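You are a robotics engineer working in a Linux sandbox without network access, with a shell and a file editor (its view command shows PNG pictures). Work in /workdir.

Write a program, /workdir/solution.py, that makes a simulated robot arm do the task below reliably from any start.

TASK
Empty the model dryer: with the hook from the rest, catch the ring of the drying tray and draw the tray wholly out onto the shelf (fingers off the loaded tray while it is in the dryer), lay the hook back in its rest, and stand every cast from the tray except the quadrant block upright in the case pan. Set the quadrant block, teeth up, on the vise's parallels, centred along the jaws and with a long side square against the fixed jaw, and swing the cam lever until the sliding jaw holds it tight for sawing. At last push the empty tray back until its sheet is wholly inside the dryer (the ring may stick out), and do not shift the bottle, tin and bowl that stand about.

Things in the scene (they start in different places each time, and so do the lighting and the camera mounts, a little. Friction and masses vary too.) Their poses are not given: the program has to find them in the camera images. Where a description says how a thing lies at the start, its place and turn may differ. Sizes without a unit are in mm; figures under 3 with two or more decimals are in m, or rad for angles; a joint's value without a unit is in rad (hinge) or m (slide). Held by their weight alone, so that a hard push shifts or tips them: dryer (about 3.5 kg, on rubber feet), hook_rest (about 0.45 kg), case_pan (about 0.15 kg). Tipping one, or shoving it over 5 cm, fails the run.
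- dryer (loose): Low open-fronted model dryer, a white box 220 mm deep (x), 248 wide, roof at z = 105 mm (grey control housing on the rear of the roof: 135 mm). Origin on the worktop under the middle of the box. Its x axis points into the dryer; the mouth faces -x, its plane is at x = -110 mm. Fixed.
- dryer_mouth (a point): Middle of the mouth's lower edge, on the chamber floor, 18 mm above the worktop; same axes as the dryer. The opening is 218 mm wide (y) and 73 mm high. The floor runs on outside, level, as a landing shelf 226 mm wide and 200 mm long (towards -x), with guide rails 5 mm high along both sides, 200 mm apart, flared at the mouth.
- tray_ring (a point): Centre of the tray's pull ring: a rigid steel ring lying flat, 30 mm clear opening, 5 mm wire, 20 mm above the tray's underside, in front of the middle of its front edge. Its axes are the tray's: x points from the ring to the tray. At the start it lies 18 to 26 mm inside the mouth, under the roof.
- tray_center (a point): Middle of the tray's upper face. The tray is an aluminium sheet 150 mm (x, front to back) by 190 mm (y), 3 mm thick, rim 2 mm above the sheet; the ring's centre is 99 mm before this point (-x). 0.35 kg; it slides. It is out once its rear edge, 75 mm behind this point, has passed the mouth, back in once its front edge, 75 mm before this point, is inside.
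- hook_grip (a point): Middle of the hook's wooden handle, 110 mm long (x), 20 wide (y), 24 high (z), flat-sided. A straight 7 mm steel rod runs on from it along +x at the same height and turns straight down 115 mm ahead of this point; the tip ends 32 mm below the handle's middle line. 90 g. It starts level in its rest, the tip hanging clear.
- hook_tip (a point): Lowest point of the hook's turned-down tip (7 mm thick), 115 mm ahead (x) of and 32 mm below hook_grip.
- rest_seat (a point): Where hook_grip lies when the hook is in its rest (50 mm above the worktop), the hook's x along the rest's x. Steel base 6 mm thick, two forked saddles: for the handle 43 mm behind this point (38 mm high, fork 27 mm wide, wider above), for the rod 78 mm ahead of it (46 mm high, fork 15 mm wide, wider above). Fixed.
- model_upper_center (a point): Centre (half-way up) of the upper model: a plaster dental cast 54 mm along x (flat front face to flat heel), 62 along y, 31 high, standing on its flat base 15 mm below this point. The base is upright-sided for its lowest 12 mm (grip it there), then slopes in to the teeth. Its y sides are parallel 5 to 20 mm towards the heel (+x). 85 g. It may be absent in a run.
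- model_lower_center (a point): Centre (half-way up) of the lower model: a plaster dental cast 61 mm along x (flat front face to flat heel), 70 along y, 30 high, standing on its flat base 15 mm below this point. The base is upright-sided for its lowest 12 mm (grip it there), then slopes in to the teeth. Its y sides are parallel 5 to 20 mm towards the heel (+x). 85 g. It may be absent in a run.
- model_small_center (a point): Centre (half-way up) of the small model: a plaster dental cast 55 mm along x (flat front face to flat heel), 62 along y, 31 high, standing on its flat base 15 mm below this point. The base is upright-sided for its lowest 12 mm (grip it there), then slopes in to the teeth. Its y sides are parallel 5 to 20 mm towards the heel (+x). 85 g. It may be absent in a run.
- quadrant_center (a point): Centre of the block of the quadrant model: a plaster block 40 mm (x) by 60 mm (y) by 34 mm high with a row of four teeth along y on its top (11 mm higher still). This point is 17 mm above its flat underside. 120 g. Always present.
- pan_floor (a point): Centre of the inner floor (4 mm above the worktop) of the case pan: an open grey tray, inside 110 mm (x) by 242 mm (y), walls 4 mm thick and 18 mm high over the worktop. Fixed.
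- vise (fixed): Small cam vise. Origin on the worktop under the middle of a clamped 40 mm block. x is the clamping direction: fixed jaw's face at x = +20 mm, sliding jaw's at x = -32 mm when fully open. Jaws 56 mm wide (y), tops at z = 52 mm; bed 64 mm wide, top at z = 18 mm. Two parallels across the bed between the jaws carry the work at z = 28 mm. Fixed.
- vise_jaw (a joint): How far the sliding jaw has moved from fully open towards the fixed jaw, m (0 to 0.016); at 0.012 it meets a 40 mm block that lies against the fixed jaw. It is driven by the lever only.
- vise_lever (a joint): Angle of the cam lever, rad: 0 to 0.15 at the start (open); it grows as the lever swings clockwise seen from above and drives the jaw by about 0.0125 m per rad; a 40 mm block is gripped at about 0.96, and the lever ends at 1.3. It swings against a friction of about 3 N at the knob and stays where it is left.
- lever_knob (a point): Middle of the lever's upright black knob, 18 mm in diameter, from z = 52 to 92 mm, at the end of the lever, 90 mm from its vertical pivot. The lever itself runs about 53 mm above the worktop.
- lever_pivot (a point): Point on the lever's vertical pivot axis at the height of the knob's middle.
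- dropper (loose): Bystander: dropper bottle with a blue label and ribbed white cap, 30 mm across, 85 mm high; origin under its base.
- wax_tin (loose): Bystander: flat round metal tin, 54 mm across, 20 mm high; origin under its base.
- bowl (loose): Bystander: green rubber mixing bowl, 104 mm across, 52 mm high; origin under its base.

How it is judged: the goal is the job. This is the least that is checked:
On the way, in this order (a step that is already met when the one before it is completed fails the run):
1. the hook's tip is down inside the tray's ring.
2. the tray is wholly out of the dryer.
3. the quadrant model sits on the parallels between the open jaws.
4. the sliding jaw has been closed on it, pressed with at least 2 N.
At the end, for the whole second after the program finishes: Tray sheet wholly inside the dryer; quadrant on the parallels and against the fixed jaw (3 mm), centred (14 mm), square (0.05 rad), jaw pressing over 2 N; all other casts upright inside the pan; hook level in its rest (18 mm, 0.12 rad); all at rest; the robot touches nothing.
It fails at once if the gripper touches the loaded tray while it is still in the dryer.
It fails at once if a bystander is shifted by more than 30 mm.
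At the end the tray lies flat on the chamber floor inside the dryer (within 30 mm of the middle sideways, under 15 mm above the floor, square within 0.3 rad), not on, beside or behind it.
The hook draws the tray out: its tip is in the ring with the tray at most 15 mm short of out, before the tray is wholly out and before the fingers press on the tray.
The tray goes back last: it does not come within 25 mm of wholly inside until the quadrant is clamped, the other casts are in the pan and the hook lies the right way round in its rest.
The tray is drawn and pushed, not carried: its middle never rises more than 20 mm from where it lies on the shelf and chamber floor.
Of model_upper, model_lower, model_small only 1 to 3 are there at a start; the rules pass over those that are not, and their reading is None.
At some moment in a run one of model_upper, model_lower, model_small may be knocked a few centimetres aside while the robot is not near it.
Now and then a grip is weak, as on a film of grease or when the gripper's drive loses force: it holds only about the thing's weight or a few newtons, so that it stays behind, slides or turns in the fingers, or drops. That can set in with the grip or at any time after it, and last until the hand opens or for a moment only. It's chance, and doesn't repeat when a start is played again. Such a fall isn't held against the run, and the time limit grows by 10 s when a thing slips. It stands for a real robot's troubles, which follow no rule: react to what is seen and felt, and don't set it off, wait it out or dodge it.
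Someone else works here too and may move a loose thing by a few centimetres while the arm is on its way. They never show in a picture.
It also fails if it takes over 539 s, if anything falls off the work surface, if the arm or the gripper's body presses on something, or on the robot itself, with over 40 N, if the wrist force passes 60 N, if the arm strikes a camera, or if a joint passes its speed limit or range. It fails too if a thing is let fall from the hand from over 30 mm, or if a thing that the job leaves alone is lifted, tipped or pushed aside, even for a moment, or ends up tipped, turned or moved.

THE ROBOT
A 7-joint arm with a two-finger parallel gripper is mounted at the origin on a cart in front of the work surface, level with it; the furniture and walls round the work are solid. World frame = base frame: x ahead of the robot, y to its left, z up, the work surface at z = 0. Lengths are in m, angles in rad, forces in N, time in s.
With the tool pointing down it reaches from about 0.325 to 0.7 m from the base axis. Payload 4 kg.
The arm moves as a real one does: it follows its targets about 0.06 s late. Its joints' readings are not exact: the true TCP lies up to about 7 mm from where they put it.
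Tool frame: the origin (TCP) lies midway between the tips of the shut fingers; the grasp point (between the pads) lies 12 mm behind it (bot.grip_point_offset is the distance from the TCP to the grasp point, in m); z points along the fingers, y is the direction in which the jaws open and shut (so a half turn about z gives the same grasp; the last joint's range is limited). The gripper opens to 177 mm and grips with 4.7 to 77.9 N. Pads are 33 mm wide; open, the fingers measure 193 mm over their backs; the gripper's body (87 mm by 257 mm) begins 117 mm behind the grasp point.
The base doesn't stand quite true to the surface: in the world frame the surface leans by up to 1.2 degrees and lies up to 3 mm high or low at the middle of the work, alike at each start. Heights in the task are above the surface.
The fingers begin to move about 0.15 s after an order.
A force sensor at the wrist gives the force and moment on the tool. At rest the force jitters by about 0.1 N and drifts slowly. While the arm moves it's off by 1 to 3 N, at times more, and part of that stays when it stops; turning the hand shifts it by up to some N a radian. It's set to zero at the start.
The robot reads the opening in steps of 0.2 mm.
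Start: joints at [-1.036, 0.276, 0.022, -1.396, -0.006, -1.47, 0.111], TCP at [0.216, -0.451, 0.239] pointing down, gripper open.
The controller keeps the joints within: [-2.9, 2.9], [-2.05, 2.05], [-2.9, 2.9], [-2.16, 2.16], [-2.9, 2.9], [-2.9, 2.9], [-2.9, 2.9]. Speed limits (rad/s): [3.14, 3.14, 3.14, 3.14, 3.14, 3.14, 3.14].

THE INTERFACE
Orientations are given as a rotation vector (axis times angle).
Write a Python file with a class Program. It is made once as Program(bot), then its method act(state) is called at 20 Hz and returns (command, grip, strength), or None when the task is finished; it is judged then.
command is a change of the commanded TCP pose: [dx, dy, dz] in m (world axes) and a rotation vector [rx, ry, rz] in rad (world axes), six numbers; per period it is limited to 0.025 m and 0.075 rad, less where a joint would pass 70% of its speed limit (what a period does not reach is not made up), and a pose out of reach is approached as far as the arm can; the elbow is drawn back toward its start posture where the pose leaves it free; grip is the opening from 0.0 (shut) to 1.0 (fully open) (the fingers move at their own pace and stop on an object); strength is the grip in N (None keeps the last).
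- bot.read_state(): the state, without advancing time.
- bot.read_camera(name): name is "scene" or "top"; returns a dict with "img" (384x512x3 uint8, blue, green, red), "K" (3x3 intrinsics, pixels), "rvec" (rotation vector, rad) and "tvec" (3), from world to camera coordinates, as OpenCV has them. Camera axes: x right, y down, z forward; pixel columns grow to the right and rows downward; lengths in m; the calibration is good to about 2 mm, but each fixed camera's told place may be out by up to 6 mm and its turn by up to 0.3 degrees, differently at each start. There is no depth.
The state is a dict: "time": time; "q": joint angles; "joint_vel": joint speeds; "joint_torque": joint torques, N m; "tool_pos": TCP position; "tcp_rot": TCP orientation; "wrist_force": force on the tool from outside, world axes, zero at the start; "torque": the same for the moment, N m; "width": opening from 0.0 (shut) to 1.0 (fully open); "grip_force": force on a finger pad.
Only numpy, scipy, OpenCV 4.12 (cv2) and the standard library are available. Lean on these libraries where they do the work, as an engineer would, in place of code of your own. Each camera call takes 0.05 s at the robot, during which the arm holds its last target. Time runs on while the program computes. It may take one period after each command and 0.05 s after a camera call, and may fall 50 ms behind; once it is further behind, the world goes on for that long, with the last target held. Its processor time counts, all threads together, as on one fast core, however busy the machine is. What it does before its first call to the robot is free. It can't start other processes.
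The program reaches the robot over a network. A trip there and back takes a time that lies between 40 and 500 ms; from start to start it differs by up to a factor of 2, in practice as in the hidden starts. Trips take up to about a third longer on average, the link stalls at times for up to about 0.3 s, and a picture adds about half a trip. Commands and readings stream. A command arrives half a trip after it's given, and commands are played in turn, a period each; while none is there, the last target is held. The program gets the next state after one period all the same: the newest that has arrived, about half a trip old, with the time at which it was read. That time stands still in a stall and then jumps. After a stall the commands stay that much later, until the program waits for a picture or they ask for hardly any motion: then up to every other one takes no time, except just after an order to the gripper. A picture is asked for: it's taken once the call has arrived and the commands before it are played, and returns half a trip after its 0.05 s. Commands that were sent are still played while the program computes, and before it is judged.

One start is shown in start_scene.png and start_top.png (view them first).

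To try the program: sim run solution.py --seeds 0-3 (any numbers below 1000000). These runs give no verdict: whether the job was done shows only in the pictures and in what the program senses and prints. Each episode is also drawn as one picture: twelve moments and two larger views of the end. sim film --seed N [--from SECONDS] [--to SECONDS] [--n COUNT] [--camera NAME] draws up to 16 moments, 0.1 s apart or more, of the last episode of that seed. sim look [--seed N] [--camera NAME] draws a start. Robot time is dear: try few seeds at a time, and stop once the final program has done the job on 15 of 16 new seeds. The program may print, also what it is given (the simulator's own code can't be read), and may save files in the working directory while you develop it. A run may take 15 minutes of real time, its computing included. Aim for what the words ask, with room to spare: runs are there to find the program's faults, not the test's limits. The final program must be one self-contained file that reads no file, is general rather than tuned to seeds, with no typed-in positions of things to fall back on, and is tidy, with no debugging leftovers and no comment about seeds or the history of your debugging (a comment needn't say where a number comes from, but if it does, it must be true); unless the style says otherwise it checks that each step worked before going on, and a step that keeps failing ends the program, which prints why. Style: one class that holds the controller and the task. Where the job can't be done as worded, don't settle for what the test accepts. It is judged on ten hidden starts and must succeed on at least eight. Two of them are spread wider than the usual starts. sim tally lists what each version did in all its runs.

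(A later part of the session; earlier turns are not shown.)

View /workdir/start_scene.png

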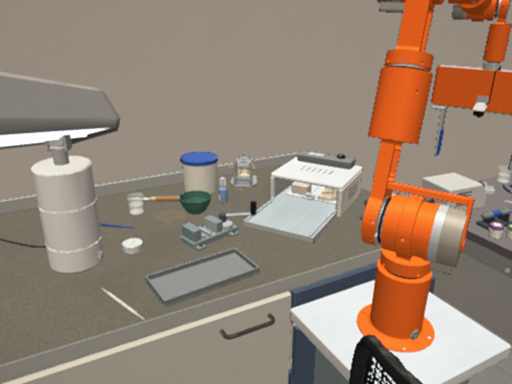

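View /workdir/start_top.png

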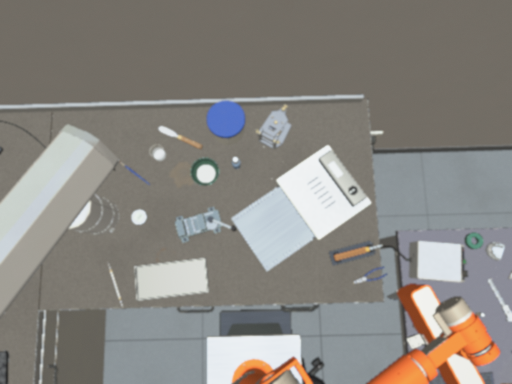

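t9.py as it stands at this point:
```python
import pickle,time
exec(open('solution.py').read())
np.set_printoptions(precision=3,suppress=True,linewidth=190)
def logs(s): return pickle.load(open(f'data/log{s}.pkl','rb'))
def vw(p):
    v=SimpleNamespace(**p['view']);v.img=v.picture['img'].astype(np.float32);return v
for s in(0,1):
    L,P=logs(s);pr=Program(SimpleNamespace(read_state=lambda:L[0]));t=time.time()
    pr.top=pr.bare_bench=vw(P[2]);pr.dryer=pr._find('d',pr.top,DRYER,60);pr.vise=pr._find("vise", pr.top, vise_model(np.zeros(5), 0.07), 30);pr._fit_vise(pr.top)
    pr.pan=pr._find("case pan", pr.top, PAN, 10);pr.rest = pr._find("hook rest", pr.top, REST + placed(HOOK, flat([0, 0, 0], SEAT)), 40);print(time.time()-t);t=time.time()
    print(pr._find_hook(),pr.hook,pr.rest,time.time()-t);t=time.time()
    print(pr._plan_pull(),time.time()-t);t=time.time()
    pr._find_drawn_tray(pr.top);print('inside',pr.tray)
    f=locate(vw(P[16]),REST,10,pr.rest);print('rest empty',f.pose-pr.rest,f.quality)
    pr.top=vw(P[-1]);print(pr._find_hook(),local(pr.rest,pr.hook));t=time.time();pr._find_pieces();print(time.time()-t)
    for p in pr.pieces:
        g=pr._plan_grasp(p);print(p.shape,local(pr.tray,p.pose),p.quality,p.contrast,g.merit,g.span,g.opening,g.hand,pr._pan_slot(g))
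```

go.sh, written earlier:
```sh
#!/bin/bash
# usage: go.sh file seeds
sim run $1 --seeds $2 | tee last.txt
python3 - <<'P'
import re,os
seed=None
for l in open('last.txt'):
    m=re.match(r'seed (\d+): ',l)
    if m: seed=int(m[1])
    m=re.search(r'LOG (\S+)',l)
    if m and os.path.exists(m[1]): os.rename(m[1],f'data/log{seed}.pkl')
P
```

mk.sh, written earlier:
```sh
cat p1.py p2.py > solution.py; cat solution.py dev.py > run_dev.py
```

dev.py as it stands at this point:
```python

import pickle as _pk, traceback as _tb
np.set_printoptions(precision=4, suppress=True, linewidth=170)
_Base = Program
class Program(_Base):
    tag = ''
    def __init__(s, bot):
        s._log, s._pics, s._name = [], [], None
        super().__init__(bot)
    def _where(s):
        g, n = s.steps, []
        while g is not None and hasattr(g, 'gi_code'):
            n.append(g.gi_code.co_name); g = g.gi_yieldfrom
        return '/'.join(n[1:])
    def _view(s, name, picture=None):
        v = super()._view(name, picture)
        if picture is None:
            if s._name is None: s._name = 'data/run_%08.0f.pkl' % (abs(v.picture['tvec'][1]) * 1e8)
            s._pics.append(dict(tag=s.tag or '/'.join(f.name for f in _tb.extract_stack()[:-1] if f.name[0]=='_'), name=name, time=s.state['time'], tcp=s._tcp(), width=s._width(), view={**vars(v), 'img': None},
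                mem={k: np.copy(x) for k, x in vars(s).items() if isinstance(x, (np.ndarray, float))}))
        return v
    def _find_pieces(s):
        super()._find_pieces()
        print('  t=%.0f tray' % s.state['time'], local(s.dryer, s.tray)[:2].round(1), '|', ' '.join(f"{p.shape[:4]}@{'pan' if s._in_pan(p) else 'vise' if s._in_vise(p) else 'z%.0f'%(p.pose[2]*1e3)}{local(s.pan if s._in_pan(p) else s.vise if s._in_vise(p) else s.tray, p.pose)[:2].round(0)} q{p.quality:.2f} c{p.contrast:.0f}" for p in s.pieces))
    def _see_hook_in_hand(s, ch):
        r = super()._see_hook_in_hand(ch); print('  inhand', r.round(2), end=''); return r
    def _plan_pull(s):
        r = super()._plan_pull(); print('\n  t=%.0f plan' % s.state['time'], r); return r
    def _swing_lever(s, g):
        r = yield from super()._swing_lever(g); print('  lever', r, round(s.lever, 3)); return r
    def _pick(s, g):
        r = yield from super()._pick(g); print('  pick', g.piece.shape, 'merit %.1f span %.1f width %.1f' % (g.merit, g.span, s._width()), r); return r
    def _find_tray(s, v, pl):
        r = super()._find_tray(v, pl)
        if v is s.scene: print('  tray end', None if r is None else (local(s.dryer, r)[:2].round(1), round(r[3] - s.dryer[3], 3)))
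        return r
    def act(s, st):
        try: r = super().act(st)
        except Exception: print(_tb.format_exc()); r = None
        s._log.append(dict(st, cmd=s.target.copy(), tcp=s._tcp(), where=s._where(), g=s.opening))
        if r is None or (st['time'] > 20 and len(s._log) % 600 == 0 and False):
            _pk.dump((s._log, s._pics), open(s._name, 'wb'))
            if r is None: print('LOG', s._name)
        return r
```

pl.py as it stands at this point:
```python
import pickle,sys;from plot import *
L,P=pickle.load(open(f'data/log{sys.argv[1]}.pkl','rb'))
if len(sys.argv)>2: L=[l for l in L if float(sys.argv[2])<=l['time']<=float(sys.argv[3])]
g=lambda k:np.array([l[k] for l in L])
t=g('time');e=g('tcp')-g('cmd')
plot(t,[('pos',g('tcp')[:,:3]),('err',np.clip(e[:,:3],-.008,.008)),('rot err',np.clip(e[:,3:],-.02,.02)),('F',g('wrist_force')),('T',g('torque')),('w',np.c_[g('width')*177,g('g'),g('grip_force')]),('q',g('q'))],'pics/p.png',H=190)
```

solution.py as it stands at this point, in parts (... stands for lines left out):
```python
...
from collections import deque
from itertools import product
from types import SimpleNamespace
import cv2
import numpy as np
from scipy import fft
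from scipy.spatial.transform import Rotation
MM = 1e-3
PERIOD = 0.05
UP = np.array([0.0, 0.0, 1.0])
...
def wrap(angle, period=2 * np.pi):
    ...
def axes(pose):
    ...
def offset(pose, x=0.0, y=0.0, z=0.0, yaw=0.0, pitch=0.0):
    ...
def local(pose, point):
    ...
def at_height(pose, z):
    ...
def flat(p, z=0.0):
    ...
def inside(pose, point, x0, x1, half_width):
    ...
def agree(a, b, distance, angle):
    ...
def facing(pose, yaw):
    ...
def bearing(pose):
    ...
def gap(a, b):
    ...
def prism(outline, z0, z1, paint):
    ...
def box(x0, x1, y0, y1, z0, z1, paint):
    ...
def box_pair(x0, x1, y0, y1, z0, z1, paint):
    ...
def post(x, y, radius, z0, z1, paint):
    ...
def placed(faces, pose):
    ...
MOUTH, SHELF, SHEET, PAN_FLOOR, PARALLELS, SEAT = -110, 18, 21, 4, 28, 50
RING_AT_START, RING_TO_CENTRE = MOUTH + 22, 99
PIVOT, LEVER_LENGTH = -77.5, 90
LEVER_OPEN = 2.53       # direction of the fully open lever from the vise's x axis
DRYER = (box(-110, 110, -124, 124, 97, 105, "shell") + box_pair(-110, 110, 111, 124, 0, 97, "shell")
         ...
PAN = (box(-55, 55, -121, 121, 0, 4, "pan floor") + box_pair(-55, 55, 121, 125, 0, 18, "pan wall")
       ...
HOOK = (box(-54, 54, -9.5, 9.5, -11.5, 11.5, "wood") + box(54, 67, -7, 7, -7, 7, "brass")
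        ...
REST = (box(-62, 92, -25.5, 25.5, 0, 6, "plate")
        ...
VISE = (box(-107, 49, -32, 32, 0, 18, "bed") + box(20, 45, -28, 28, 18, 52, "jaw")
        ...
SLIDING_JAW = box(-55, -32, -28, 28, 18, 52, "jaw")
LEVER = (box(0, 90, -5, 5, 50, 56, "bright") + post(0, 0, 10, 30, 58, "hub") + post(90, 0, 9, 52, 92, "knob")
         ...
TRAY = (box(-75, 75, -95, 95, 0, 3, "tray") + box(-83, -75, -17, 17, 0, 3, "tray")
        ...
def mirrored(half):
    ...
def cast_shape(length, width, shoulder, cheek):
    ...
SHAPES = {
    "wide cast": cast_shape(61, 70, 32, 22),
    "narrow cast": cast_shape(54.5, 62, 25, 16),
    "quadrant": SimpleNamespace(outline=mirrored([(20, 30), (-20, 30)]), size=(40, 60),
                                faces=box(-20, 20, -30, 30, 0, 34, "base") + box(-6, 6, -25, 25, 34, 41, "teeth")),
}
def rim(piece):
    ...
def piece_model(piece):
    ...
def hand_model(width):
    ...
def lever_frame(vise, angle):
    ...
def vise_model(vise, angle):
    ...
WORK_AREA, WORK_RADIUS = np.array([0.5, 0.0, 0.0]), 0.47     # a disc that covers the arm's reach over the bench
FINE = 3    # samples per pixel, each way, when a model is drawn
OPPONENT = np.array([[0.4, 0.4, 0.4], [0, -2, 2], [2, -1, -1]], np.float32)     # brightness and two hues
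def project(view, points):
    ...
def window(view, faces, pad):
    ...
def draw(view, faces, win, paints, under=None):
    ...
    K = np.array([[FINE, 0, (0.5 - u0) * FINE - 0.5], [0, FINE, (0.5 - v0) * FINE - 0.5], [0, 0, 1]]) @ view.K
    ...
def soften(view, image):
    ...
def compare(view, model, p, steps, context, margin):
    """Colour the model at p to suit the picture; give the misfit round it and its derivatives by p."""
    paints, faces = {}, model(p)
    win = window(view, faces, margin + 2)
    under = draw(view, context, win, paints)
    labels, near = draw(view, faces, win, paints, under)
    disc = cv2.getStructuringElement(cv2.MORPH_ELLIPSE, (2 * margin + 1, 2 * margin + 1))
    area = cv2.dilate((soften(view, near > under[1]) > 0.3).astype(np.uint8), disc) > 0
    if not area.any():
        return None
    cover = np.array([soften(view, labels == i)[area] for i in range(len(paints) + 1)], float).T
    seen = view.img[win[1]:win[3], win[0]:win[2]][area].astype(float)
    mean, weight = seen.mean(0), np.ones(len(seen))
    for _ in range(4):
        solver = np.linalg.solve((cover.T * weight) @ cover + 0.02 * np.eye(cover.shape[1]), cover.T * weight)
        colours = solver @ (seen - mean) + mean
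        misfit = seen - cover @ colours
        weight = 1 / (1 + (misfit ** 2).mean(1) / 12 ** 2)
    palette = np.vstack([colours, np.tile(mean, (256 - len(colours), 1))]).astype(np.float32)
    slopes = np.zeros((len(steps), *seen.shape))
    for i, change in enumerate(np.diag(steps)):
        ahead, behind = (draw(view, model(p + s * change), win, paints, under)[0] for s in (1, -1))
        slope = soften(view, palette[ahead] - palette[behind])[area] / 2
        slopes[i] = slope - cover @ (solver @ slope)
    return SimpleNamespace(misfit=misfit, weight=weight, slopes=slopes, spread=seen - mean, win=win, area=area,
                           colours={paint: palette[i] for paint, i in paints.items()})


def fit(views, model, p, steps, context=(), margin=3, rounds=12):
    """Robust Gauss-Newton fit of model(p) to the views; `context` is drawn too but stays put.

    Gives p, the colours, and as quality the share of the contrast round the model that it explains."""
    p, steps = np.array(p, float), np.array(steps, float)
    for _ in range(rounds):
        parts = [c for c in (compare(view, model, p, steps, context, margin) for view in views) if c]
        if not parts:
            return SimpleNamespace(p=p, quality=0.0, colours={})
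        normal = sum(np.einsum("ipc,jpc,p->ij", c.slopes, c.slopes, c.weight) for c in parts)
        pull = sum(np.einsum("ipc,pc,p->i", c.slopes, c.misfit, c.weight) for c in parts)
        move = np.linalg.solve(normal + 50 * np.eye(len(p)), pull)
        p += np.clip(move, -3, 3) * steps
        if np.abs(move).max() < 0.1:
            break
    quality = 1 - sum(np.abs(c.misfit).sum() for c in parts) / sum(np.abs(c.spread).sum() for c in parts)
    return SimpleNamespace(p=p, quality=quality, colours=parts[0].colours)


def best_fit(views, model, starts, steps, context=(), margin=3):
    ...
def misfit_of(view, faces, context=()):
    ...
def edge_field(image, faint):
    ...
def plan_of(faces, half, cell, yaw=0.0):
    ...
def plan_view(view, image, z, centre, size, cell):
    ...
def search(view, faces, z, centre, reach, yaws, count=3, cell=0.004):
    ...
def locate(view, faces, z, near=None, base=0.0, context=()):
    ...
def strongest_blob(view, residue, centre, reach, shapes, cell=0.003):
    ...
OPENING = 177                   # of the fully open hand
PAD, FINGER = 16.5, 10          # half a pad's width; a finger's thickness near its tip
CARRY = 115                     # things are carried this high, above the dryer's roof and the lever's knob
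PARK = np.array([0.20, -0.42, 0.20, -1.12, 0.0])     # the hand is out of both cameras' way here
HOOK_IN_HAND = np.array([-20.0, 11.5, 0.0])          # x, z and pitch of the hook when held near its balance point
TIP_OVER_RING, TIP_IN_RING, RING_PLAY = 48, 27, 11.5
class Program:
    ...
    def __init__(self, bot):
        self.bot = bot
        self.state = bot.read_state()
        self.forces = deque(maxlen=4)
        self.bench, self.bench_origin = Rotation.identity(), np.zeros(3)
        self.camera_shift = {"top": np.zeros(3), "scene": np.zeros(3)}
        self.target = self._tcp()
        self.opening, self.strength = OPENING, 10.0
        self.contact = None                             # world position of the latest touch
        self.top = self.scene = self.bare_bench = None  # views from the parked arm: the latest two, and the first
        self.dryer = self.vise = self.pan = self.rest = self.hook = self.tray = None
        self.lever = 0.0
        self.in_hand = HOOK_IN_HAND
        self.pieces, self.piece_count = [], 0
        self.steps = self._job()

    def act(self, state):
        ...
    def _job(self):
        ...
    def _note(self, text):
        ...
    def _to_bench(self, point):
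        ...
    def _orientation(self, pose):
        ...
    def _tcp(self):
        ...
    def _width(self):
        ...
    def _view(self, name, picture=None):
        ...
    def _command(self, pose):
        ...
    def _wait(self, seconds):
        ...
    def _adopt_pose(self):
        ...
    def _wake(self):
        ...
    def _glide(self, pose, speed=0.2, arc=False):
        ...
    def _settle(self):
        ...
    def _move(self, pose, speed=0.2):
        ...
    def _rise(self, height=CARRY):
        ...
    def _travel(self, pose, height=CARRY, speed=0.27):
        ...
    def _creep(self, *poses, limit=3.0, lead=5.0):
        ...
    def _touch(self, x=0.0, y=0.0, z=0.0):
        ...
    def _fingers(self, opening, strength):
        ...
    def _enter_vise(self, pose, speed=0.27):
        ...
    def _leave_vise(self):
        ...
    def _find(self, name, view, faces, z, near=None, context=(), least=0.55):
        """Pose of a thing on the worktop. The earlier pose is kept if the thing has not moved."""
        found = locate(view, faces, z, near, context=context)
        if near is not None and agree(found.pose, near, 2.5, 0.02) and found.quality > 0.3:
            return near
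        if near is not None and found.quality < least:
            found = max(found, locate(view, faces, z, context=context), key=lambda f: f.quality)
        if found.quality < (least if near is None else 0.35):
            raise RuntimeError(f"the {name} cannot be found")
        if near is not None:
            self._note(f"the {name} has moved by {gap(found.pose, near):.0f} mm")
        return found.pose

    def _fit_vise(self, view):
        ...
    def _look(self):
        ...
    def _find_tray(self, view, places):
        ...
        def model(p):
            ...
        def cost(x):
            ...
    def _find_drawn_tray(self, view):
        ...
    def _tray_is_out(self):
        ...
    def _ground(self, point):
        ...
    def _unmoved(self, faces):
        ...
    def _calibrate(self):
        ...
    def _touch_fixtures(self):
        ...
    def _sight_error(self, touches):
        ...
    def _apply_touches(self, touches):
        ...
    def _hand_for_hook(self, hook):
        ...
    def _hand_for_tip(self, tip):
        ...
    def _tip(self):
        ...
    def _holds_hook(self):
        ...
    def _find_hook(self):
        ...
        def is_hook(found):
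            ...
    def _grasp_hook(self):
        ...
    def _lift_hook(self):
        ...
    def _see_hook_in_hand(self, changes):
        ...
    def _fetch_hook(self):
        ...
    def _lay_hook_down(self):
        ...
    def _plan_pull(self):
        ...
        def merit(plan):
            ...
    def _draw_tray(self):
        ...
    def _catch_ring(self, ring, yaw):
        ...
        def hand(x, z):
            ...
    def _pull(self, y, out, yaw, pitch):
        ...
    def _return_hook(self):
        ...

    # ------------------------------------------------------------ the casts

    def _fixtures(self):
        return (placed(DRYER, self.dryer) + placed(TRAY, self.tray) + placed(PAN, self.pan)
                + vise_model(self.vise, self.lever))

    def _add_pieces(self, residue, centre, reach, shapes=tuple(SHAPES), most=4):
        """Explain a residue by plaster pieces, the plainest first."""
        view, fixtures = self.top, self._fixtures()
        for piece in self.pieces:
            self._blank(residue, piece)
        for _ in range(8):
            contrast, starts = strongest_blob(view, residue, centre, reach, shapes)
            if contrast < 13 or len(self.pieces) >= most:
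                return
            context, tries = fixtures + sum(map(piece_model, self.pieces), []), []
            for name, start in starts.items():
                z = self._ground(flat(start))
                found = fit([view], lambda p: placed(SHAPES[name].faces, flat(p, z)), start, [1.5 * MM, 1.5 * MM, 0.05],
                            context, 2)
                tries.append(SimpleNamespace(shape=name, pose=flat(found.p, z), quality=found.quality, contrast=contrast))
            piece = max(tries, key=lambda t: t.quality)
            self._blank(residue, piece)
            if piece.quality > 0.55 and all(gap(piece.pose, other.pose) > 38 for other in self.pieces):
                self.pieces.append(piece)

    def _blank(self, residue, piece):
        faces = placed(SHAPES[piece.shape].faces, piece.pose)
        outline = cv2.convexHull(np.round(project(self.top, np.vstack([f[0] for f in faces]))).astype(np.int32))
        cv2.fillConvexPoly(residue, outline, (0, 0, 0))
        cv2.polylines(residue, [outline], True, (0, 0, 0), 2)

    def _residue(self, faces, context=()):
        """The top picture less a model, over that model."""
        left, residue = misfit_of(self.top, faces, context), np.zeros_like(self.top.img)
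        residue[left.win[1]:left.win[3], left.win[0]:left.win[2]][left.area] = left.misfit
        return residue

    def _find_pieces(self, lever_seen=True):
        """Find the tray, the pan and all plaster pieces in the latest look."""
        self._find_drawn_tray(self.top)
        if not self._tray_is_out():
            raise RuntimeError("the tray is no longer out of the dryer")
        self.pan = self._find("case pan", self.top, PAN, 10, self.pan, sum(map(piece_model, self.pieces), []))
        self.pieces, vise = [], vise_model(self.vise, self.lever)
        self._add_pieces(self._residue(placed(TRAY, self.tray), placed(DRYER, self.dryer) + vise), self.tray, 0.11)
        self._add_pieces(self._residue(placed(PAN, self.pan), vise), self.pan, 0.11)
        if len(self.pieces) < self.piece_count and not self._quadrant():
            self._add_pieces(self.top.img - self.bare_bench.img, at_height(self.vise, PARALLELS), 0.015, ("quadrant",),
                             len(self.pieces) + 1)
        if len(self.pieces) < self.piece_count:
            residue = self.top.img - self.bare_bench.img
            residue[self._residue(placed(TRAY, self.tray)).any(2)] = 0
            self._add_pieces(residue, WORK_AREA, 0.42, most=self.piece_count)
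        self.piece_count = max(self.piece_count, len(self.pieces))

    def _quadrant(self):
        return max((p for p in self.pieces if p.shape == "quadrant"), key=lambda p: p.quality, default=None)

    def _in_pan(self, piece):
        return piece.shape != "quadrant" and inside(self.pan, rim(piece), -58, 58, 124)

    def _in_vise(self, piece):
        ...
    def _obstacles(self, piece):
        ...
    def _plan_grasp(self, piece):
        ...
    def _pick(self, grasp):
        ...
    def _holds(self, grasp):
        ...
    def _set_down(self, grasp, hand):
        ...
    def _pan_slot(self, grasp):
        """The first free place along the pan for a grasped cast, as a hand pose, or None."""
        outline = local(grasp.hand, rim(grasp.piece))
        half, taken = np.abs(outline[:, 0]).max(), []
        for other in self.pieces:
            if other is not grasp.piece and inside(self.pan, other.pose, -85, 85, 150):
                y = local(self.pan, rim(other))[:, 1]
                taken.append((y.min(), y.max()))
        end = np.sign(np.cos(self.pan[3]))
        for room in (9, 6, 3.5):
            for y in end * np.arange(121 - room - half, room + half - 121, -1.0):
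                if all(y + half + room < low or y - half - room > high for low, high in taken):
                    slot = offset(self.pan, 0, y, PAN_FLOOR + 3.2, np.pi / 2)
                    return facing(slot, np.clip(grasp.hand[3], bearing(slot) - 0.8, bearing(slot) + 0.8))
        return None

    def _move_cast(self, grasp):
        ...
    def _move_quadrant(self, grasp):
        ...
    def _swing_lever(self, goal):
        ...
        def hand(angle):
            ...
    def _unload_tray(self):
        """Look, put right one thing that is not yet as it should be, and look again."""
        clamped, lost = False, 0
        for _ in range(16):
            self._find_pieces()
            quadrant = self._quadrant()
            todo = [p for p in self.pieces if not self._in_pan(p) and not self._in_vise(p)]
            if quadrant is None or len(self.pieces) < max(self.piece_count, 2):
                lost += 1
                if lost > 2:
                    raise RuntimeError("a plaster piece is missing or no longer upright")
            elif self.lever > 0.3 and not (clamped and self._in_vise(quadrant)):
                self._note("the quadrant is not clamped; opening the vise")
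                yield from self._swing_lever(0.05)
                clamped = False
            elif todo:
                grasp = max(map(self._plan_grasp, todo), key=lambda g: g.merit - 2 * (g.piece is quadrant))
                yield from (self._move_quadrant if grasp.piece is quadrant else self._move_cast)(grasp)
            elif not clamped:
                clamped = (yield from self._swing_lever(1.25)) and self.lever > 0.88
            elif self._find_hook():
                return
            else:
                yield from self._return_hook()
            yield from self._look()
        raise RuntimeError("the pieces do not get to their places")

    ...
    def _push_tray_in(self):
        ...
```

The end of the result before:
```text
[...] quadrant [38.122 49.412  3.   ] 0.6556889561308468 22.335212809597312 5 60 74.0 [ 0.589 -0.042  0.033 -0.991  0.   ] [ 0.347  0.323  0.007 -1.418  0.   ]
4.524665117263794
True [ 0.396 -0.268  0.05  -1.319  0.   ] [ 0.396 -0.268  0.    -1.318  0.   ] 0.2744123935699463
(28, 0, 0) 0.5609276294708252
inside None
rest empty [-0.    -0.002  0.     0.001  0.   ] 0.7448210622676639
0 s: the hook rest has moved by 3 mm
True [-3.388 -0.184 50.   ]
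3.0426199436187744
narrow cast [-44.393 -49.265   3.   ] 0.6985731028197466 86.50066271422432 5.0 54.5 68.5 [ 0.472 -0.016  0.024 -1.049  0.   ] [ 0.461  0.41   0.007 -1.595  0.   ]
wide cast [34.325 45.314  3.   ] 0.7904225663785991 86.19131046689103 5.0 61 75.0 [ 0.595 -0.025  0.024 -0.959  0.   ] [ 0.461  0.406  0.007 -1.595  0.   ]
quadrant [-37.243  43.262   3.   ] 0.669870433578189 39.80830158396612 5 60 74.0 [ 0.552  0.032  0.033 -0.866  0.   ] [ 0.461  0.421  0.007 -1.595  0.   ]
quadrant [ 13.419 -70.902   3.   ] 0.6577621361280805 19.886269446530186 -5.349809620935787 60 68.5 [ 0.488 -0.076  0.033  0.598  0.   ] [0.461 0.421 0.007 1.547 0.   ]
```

```bash
cd /workdir; python3 - <<'E'
s=open('p1.py').read()
s=s.replace('''    return SimpleNamespace(misfit=misfit, weight=weight, slopes=slopes, spread=seen - mean, win=win, area=area,
                           colours={paint: palette[i] for paint, i in paints.items()})''','''    bare = np.array([soften(view, under[0] == i)[area] for i in np.unique(under[0])], float).T
    without = seen - bare @ np.linalg.solve(bare.T @ bare + 0.02 * np.eye(bare.shape[1]), bare.T @ seen)
    return SimpleNamespace(misfit=misfit, without=without, weight=weight, slopes=slopes, win=win, area=area,
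                           colours={paint: palette[i] for paint, i in paints.items()})''')
s=s.replace("np.abs(c.spread)","np.abs(c.without)").replace("as quality the share of the contrast round the model that it explains.","as quality the share of the context's own misfit that the model removes.")
s=s.replace("give the misfit round it and its derivatives by p.","give the misfit with and without it, and its slopes by p.")
open('p1.py','w').write(s)
s=open('p2.py').read()
s=s.replace("end = np.sign(np.cos(self.pan[3]))","end = -np.sign(np.cos(self.pan[3]))")
s=s.replace("agree(found.pose, near, 2.5, 0.02) and found.quality > 0.3","agree(found.pose, near, 4, 0.025) and found.quality > 0.3")
s=s.replace("def _find_pieces(self, lever_seen=True)","def _find_pieces(self)")
s=s.replace("piece.quality > 0.55 and","piece.quality > 0.4 and")
open('p2.py','w').write(s)
E
sh mk.sh; sed -i 's/^exec(open(.solution.py.).read())/exec(open("solution.py").read().replace("            self._blank(residue, piece)\\n            if piece.q","            print(round(contrast),[(t.shape,round(t.quality,2)) for t in tries])\\n            self._blank(residue, piece)\\n            if piece.q").replace("contrast < 13","contrast < 6").replace("most=4","most=6").replace("            return found.quality > 0.55","            print(\\"hookq\\",found.quality)\\n            return found.quality > 0.55"))/' t9.py; OMP_NUM_THREADS=1 python3 t9.py | sed 's/np.float64//g'
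```

```text
4.680375337600708
hookq 0.8486630421804744
hookq 0.8486630421804744
True [ 0.386 -0.275  0.05  -1.14   0.   ] [ 0.385 -0.275  0.    -1.139  0.   ] 0.3826274871826172
(28, 0, 0) 0.5619685649871826
inside None
rest empty [-0.003  0.002  0.     0.011  0.   ] 0.6714532146305956
hookq 0.8310230361398204
hookq 0.8310230361398204
True [ 1.762  0.036 50.   ]
79 [('wide cast', (0.79)), ('narrow cast', (0.84)), ('quadrant', (0.33))]
75 [('wide cast', (0.83)), ('narrow cast', (0.78)), ('quadrant', (0.26))]
42 [('wide cast', (0.8)), ('narrow cast', (0.82)), ('quadrant', (0.25))]
22 [('wide cast', (0.57)), ('narrow cast', (0.62)), ('quadrant', (0.64))]
16 [('wide cast', (-0.48)), ('narrow cast', (-0.42)), ('quadrant', (-0.37))]
9 [('wide cast', (-0.27)), ('narrow cast', (-0.29)), ('quadrant', (-1.09))]
8 [('wide cast', (-0.59)), ('narrow cast', (-0.66)), ('quadrant', (-0.98))]
5.261771202087402
narrow cast [ 36.505 -44.458   3.   ] 0.843048942023496 78.87359444072521 5.0 54.5 68.5 [ 0.507 -0.089  0.024 -1.057  0.   ] [ 0.373  0.152  0.007 -1.418  0.   ]
wide cast [-36.408  43.857   3.   ] 0.8252746877696036 74.5229890704875 5.0 61 75.0 [ 0.546  0.019  0.024 -1.033  0.   ] [ 0.372  0.156  0.007 -1.418  0.   ]
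narrow cast [-42.895 -64.554   3.   ] 0.8170127550039188 42.43454002932045 5.0 54.5 68.5 [ 0.449 -0.031  0.024 -1.311  0.   ] [ 0.373  0.152  0.007 -1.418  0.   ]
quadrant [38.122 49.412  3.   ] 0.6414253154829576 22.335212809597312 5 60 74.0 [ 0.589 -0.042  0.033 -0.991  0.   ] [ 0.375  0.141  0.007 -1.418  0.   ]
4.401077508926392
hookq 0.8511683796697735
hookq 0.8511683796697735
True [ 0.396 -0.268  0.05  -1.319  0.   ] [ 0.396 -0.268  0.    -1.318  0.   ] 0.289966344833374
(28, 0, 0) 0.5726778507232666
inside None
rest empty [-0.    -0.002  0.     0.001  0.   ] 0.7448200067168572
hookq 0.8490544205821869
hookq 0.8490544205821869
True [-0.87  -0.297 50.   ]
87 [('wide cast', (0.59)), ('narrow cast', (0.67)), ('quadrant', (0.21))]
86 [('wide cast', (0.78)), ('narrow cast', (0.72)), ('quadrant', (0.2))]
40 [('wide cast', (0.39)), ('narrow cast', (0.43)), ('quadrant', (0.66))]
20 [('wide cast', (-0.89)), ('narrow cast', (-0.79)), ('quadrant', (-0.49))]
17 [('wide cast', (-0.71)), ('narrow cast', (-0.91)), ('quadrant', (-0.55))]
10 [('wide cast', (-0.54)), ('narrow cast', (-0.74)), ('quadrant', (-0.74))]
8 [('wide cast', (-0.82)), ('narrow cast', (-1.04)), ('quadrant', (-0.68))]
7 [('wide cast', (-0.3)), ('narrow cast', (-0.13)), ('quadrant', (-0.73))]
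6.3545708656311035
narrow cast [-44.393 -49.265   3.   ] 0.6749780299971664 86.50066271422432 5.0 54.5 68.5 [ 0.472 -0.016  0.024 -1.049  0.   ] [ 0.457  0.248  0.007 -1.595  0.   ]
wide cast [34.325 45.314  3.   ] 0.7809078077111922 86.19131046689103 5.0 61 75.0 [ 0.595 -0.025  0.024 -0.959  0.   ] [ 0.457  0.252  0.007 -1.595  0.   ]
quadrant [-37.243  43.262   3.   ] 0.6558629142286451 39.80830158396612 5 60 74.0 [ 0.552  0.032  0.033 -0.866  0.   ] [ 0.457  0.237  0.007 -1.595  0.   ]
```

```bash
cd /workdir; python3 - <<'E'
s=open('p2.py').read()
a=s.index('    def _add_pieces');b=s.index('    def _blank')
s=s[:a]+'''    def _add_pieces(self, residue, centre, reach, shapes=tuple(SHAPES), faintest=15):
        """Explain a residue by plaster pieces, the plainest first."""
        fixtures = self._fixtures()
        for piece in self.pieces:
            self._blank(residue, piece)
        for _ in range(7):
            contrast, starts = strongest_blob(self.top, residue, centre, reach, shapes)
            if contrast < faintest:
                return
            context = fixtures + sum(map(piece_model, self.pieces), [])
            piece = max((self._fit_piece(*start, context) for start in starts.items()), key=lambda p: p.quality)
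            self._blank(residue, piece)
            if piece.quality > 0.3 and all(gap(piece.pose, other.pose) > 38 for other in self.pieces):
                self.pieces.append(piece)
                if len(self.pieces) == 4 or len(shapes) == 1:
                    return

    def _fit_piece(self, shape, start, context):
        """A piece of this shape fitted to the top picture. An upright cast shows a dark arch on a light base."""
        z = self._ground(flat(start))
        found = fit([self.top], lambda p: placed(SHAPES[shape].faces, flat(p, z)), start, [1.5 * MM, 1.5 * MM, 0.05],
                    context, 2)
        base, *arch = (found.colours.get((paint, "top"), np.zeros(3)).mean()
                       for paint in ("base", "front left", "front", "front right"))
        plausible = shape == "quadrant" or np.mean(arch) < 0.88 * base
        return SimpleNamespace(shape=shape, pose=flat(found.p, z), quality=found.quality if plausible else -1.0)

'''+s[b:]
a=s.index('        self._add_pieces(self._residue(placed(TRAY');b=s.index('    def _quadrant')
s=s[:a]+'''        on_tray = self._residue(placed(TRAY, self.tray), placed(DRYER, self.dryer) + vise)
        elsewhere = (self.top.img - self.bare_bench.img) * ~on_tray.any(2, keepdims=True)
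        self._add_pieces(on_tray.copy(), self.tray, 0.11)
        self._add_pieces(self._residue(placed(PAN, self.pan), vise), self.pan, 0.11)
        if not self._quadrant():
            self._add_pieces(elsewhere.copy(), at_height(self.vise, PARALLELS), 0.015, ["quadrant"], 30)
        if not self._quadrant():
            self._add_pieces(on_tray, self.tray, 0.11, ["quadrant"], 5)
        if len(self.pieces) < self.piece_count or not self._quadrant():
            self._add_pieces(elsewhere, WORK_AREA, 0.42, faintest=30)

'''+s[b:]
s=s.replace('''            if quadrant is None or len(self.pieces) < max(self.piece_count, 2):
''','''            casts = sum(p.shape != "quadrant" for p in self.pieces)
            self.cast_count = max(self.cast_count, casts)
            if quadrant is None or casts < self.cast_count:
''')
s=s.replace("self.pieces, self.piece_count = [], 0","self.pieces, self.cast_count = [], 1").replace("len(self.pieces) < self.piece_count or","len(self.pieces) <= self.cast_count or")
s=s.replace("todo = [p for p in self.pieces if not self._in_pan(p) and not self._in_vise(p)]","todo = [p for p in self.pieces if p is quadrant and not self._in_vise(p)\n                    or p.shape != \"quadrant\" and not self._in_pan(p)]")
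open('p2.py','w').write(s)
s=open('dev.py').read()
s=s.replace(" c{p.contrast:.0f}","")
open('dev.py','w').write(s)
E
sh mk.sh; sed -i 's/p.contrast,//' t9.py;  OMP_NUM_THREADS=1 python3 t9.py | sed 's/np.float64//g' | grep -v hookq; time ./go.sh run_dev.py 0
```

```text
4.683157920837402
True [ 0.386 -0.275  0.05  -1.14   0.   ] [ 0.385 -0.275  0.    -1.139  0.   ] 0.3929014205932617
(28, 0, 0) 0.5571236610412598
inside None
rest empty [-0.003  0.002  0.     0.011  0.   ] 0.6714532146305956
True [ 1.762  0.036 50.   ]
seed 0: ran (309.27 s, 19.88 s of it while the program computed)
  peaks (forces smoothed over 0.04 s; joint_speed as a share of its limit): {'wrist_N': 36.76, 'joint_speed': 0.54}; upsets: ['model_upper knocked at 52.8 s']
  printed:
      inhand [-15.96  10.52  -0.02]
      t=64 plan (28, 0, 0)
      inhand [-14.02  11.04   0.02]  inhand [-16.12  12.48   0.01]  inhand [-16.1   12.67   0.  ]  inhand [-16.72  13.1    0.  ]  inhand [-17.81  14.16   0.01]  inhand [-14.53  11.09  -0.01]  t=110 tray [-207.2    0.9] | narr@z21[ 37. -44.] q0.82 wide@z21[-37.  44.] q0.84 narr@z21[-43. -65.] q0.84 quad@z21[38. 50.] q0.68
      pick narrow cast merit 5.0 span 54.5 width 53.8 True
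      t=140 tray [-207.2    0.9] | wide@z21[-37.  44.] q0.84 narr@z21[-43. -65.] q0.84 quad@z21[38. 49.] q0.69 narr@pan[-2. 82.] q0.80
      pick wide cast merit 5.0 span 61.0 width 59.7 True
      t=169 tray [-207.3    0.8] | narr@z21[-43. -65.] q0.84 quad@z21[38. 50.] q0.67 wide@pan[-3.  4.] q0.78 narr@pan[-2. 82.] q0.80
      pick narrow cast merit 5.0 span 54.5 width 53.1 True
      t=199 tray [-207.3    0.1] | quad@z21[38. 50.] q0.64 wide@pan[-3.  4.] q0.78 narr@pan[-2. 82.] q0.81 narr@pan[ -5. -69.] q0.84
    214 s: the quadrant is not in the hand
      pick quadrant merit 5.0 span 60.0 width 73.1 False
      t=218 tray [-207.3    0.1] | quad@z21[38. 48.] q0.67 wide@pan[-3.  4.] q0.78 narr@pan[-2. 82.] q0.81 narr@pan[ -5. -69.] q0.84
      pick quadrant merit 5.0 span 60.0 width 60.0 True
      t=254 tray [-207.3    0.1] | wide@pan[-3.  4.] q0.78 narr@pan[-2. 82.] q0.81 narr@pan[ -5. -69.] q0.84 quad@vise[-2. -4.] q0.82
      lever True 1.096
      t=280 tray [-207.3    0.1] | wide@pan[-3.  4.] q0.78 narr@pan[-2. 82.] q0.81 narr@pan[ -5. -69.] q0.84 quad@vise[-1. -4.] q0.81
      tray end (array([-12. ,   0.7]), np.float64(0.026))
    Done after 306 s.
    LOG data/run_64534547.pkl
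seed 0 drawn, picture: /workdir/pics/film_24_0.png
1 run
Traceback (most recent call last):
  File "/workdir/t9.py", line 15, in <module>
    pr.top=vw(P[-1]);print(pr._find_hook(),local(pr.rest,pr.hook));t=time.time();pr._find_pieces();print(time.time()-t)
                                                                                 ~~~~~~~~~~~~~~~^^
  File "<string>", line 1021, in _find_pieces
  File "<string>", line 983, in _add_pieces
NameError: name 'tries' is not defined

real	7m28.674s
user	0m0.050s
sys	0m0.026s
```

View /workdir/pics/film_24_0.png

```bash
cd /workdir; python3 pl.py 0 195 306; cat > tl.py <<'E'
import pickle,sys,numpy as np,itertools
L,P=pickle.load(open(f'data/log{sys.argv[1]}.pkl','rb'))
a,b=(float(sys.argv[2]),float(sys.argv[3])) if len(sys.argv)>2 else (0,1e9)
thr=float(sys.argv[4]) if len(sys.argv)>4 else 0
for w,g in itertools.groupby([l for l in L if a<=l['time']<=b],lambda l:l['where']):
    g=list(g);F=np.array([l['wrist_force'] for l in g]);m=F[np.linalg.norm(F,axis=1).argmax()]
    if np.linalg.norm(m)>=thr: print('%6.1f %4.1f %-62s F %s w %.1f pad %.0f z %.1f'%(g[0]['time'],g[-1]['time']-g[0]['time'],w.replace('_',''),m.round(0),g[-1]['width']*177,g[-1]['grip_force'],g[-1]['tcp'][2]*1e3))
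E
python3 tl.py 0 0 400 9; wc -l solution.py
```

View /workdir/pics/p.png

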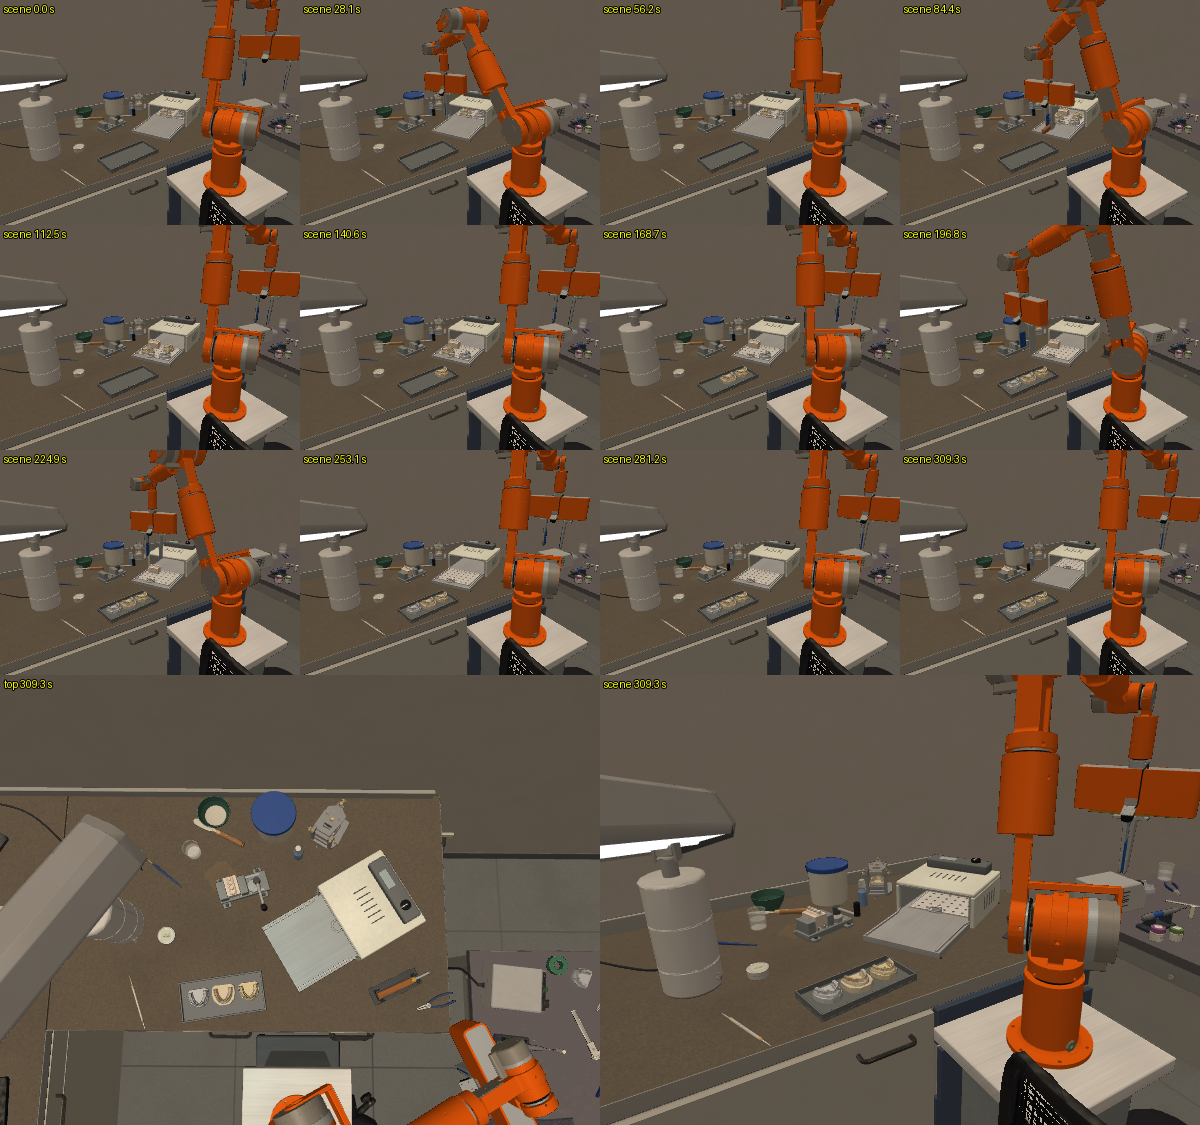

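```text
   2.1  5.3 calibrate/touchfixtures/travel/glide                           F [-8. -8.  2.] w 0.6 pad 0 z 131.8
  11.0  0.2 calibrate/touchfixtures/touch/glide                            F [ 0.  1. 12.] w 0.6 pad 7 z 15.6
  11.2  0.2 calibrate/touchfixtures/move/glide                             F [-3.  2. 24.] w 0.6 pad 12 z 15.5
  11.5  0.9 calibrate/touchfixtures/move/settle                            F [-2.  2. 15.] w 0.6 pad 0 z 18.7
  15.2  0.2 calibrate/touchfixtures/touch/glide                            F [ 8.  4. -6.] w 0.6 pad 4 z 18.1
  15.4  0.2 calibrate/touchfixtures/glide                                  F [ 9.  4. -7.] w 0.6 pad 2 z 18.3
  20.0  0.2 calibrate/touchfixtures/touch/glide                            F [-1.  1. 10.] w 0.6 pad 5 z 17.5
  20.3  0.2 calibrate/touchfixtures/move/glide                             F [-3.  2. 18.] w 0.6 pad 9 z 17.4
  20.6  0.7 calibrate/touchfixtures/move/settle                            F [-0.  1. 13.] w 0.6 pad 0 z 18.8
  24.7  0.2 calibrate/touchfixtures/touch/glide                            F [-8. -1.  6.] w 0.6 pad 4 z 19.5
  24.9  0.2 calibrate/touchfixtures/glide                                  F [-11.  -1.   8.] w 0.6 pad 3 z 19.2
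  29.4  0.2 calibrate/touchfixtures/touch/glide                            F [-5.  8.  5.] w 0.6 pad 5 z 40.0
  29.7  0.2 calibrate/touchfixtures/glide                                  F [-7.  9.  6.] w 0.6 pad 4 z 39.9
  40.1  0.2 calibrate/touchfixtures/touch/glide                            F [-1.  2.  9.] w 0.6 pad 5 z 31.6
  40.3  0.9 calibrate/touchfixtures/settle                                 F [-3.  2. 14.] w 0.6 pad 0 z 36.1
 106.8  0.8 returnhook/fingers                                             F [-2.  4. 26.] w 38.4 pad 0 z 37.3
 134.2  0.7 unloadtray/movecast/setdown/fingers                            F [-5.  1. 35.] w 60.6 pad 0 z 7.1
 136.3  2.6 unloadtray/look/travel/glide                                   F [11.  6. -1.] w 63.7 pad 0 z 189.0
 154.3  1.7 unloadtray/movecast/travel/glide                               F [-9.  4.  2.] w 59.7 pad 30 z 116.5
 163.6  0.7 unloadtray/movecast/setdown/fingers                            F [-6. -1. 36.] w 67.2 pad 0 z 6.9
 193.3  0.7 unloadtray/movecast/setdown/fingers                            F [-6. -1. 32.] w 60.4 pad 0 z 6.9
 247.9  0.7 unloadtray/movequadrant/fingers                                F [ 0. -1. 10.] w 69.8 pad 0 z 39.2
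 264.8  6.0 unloadtray/swinglever/swinglever/creep                         F [  2. -14.  -2.] w 0.6 pad 7 z 63.2
 270.9  0.5 unloadtray/swinglever/swinglever/wait                          F [  3. -15.  -3.] w 0.6 pad 3 z 63.0
1253 solution.py
```

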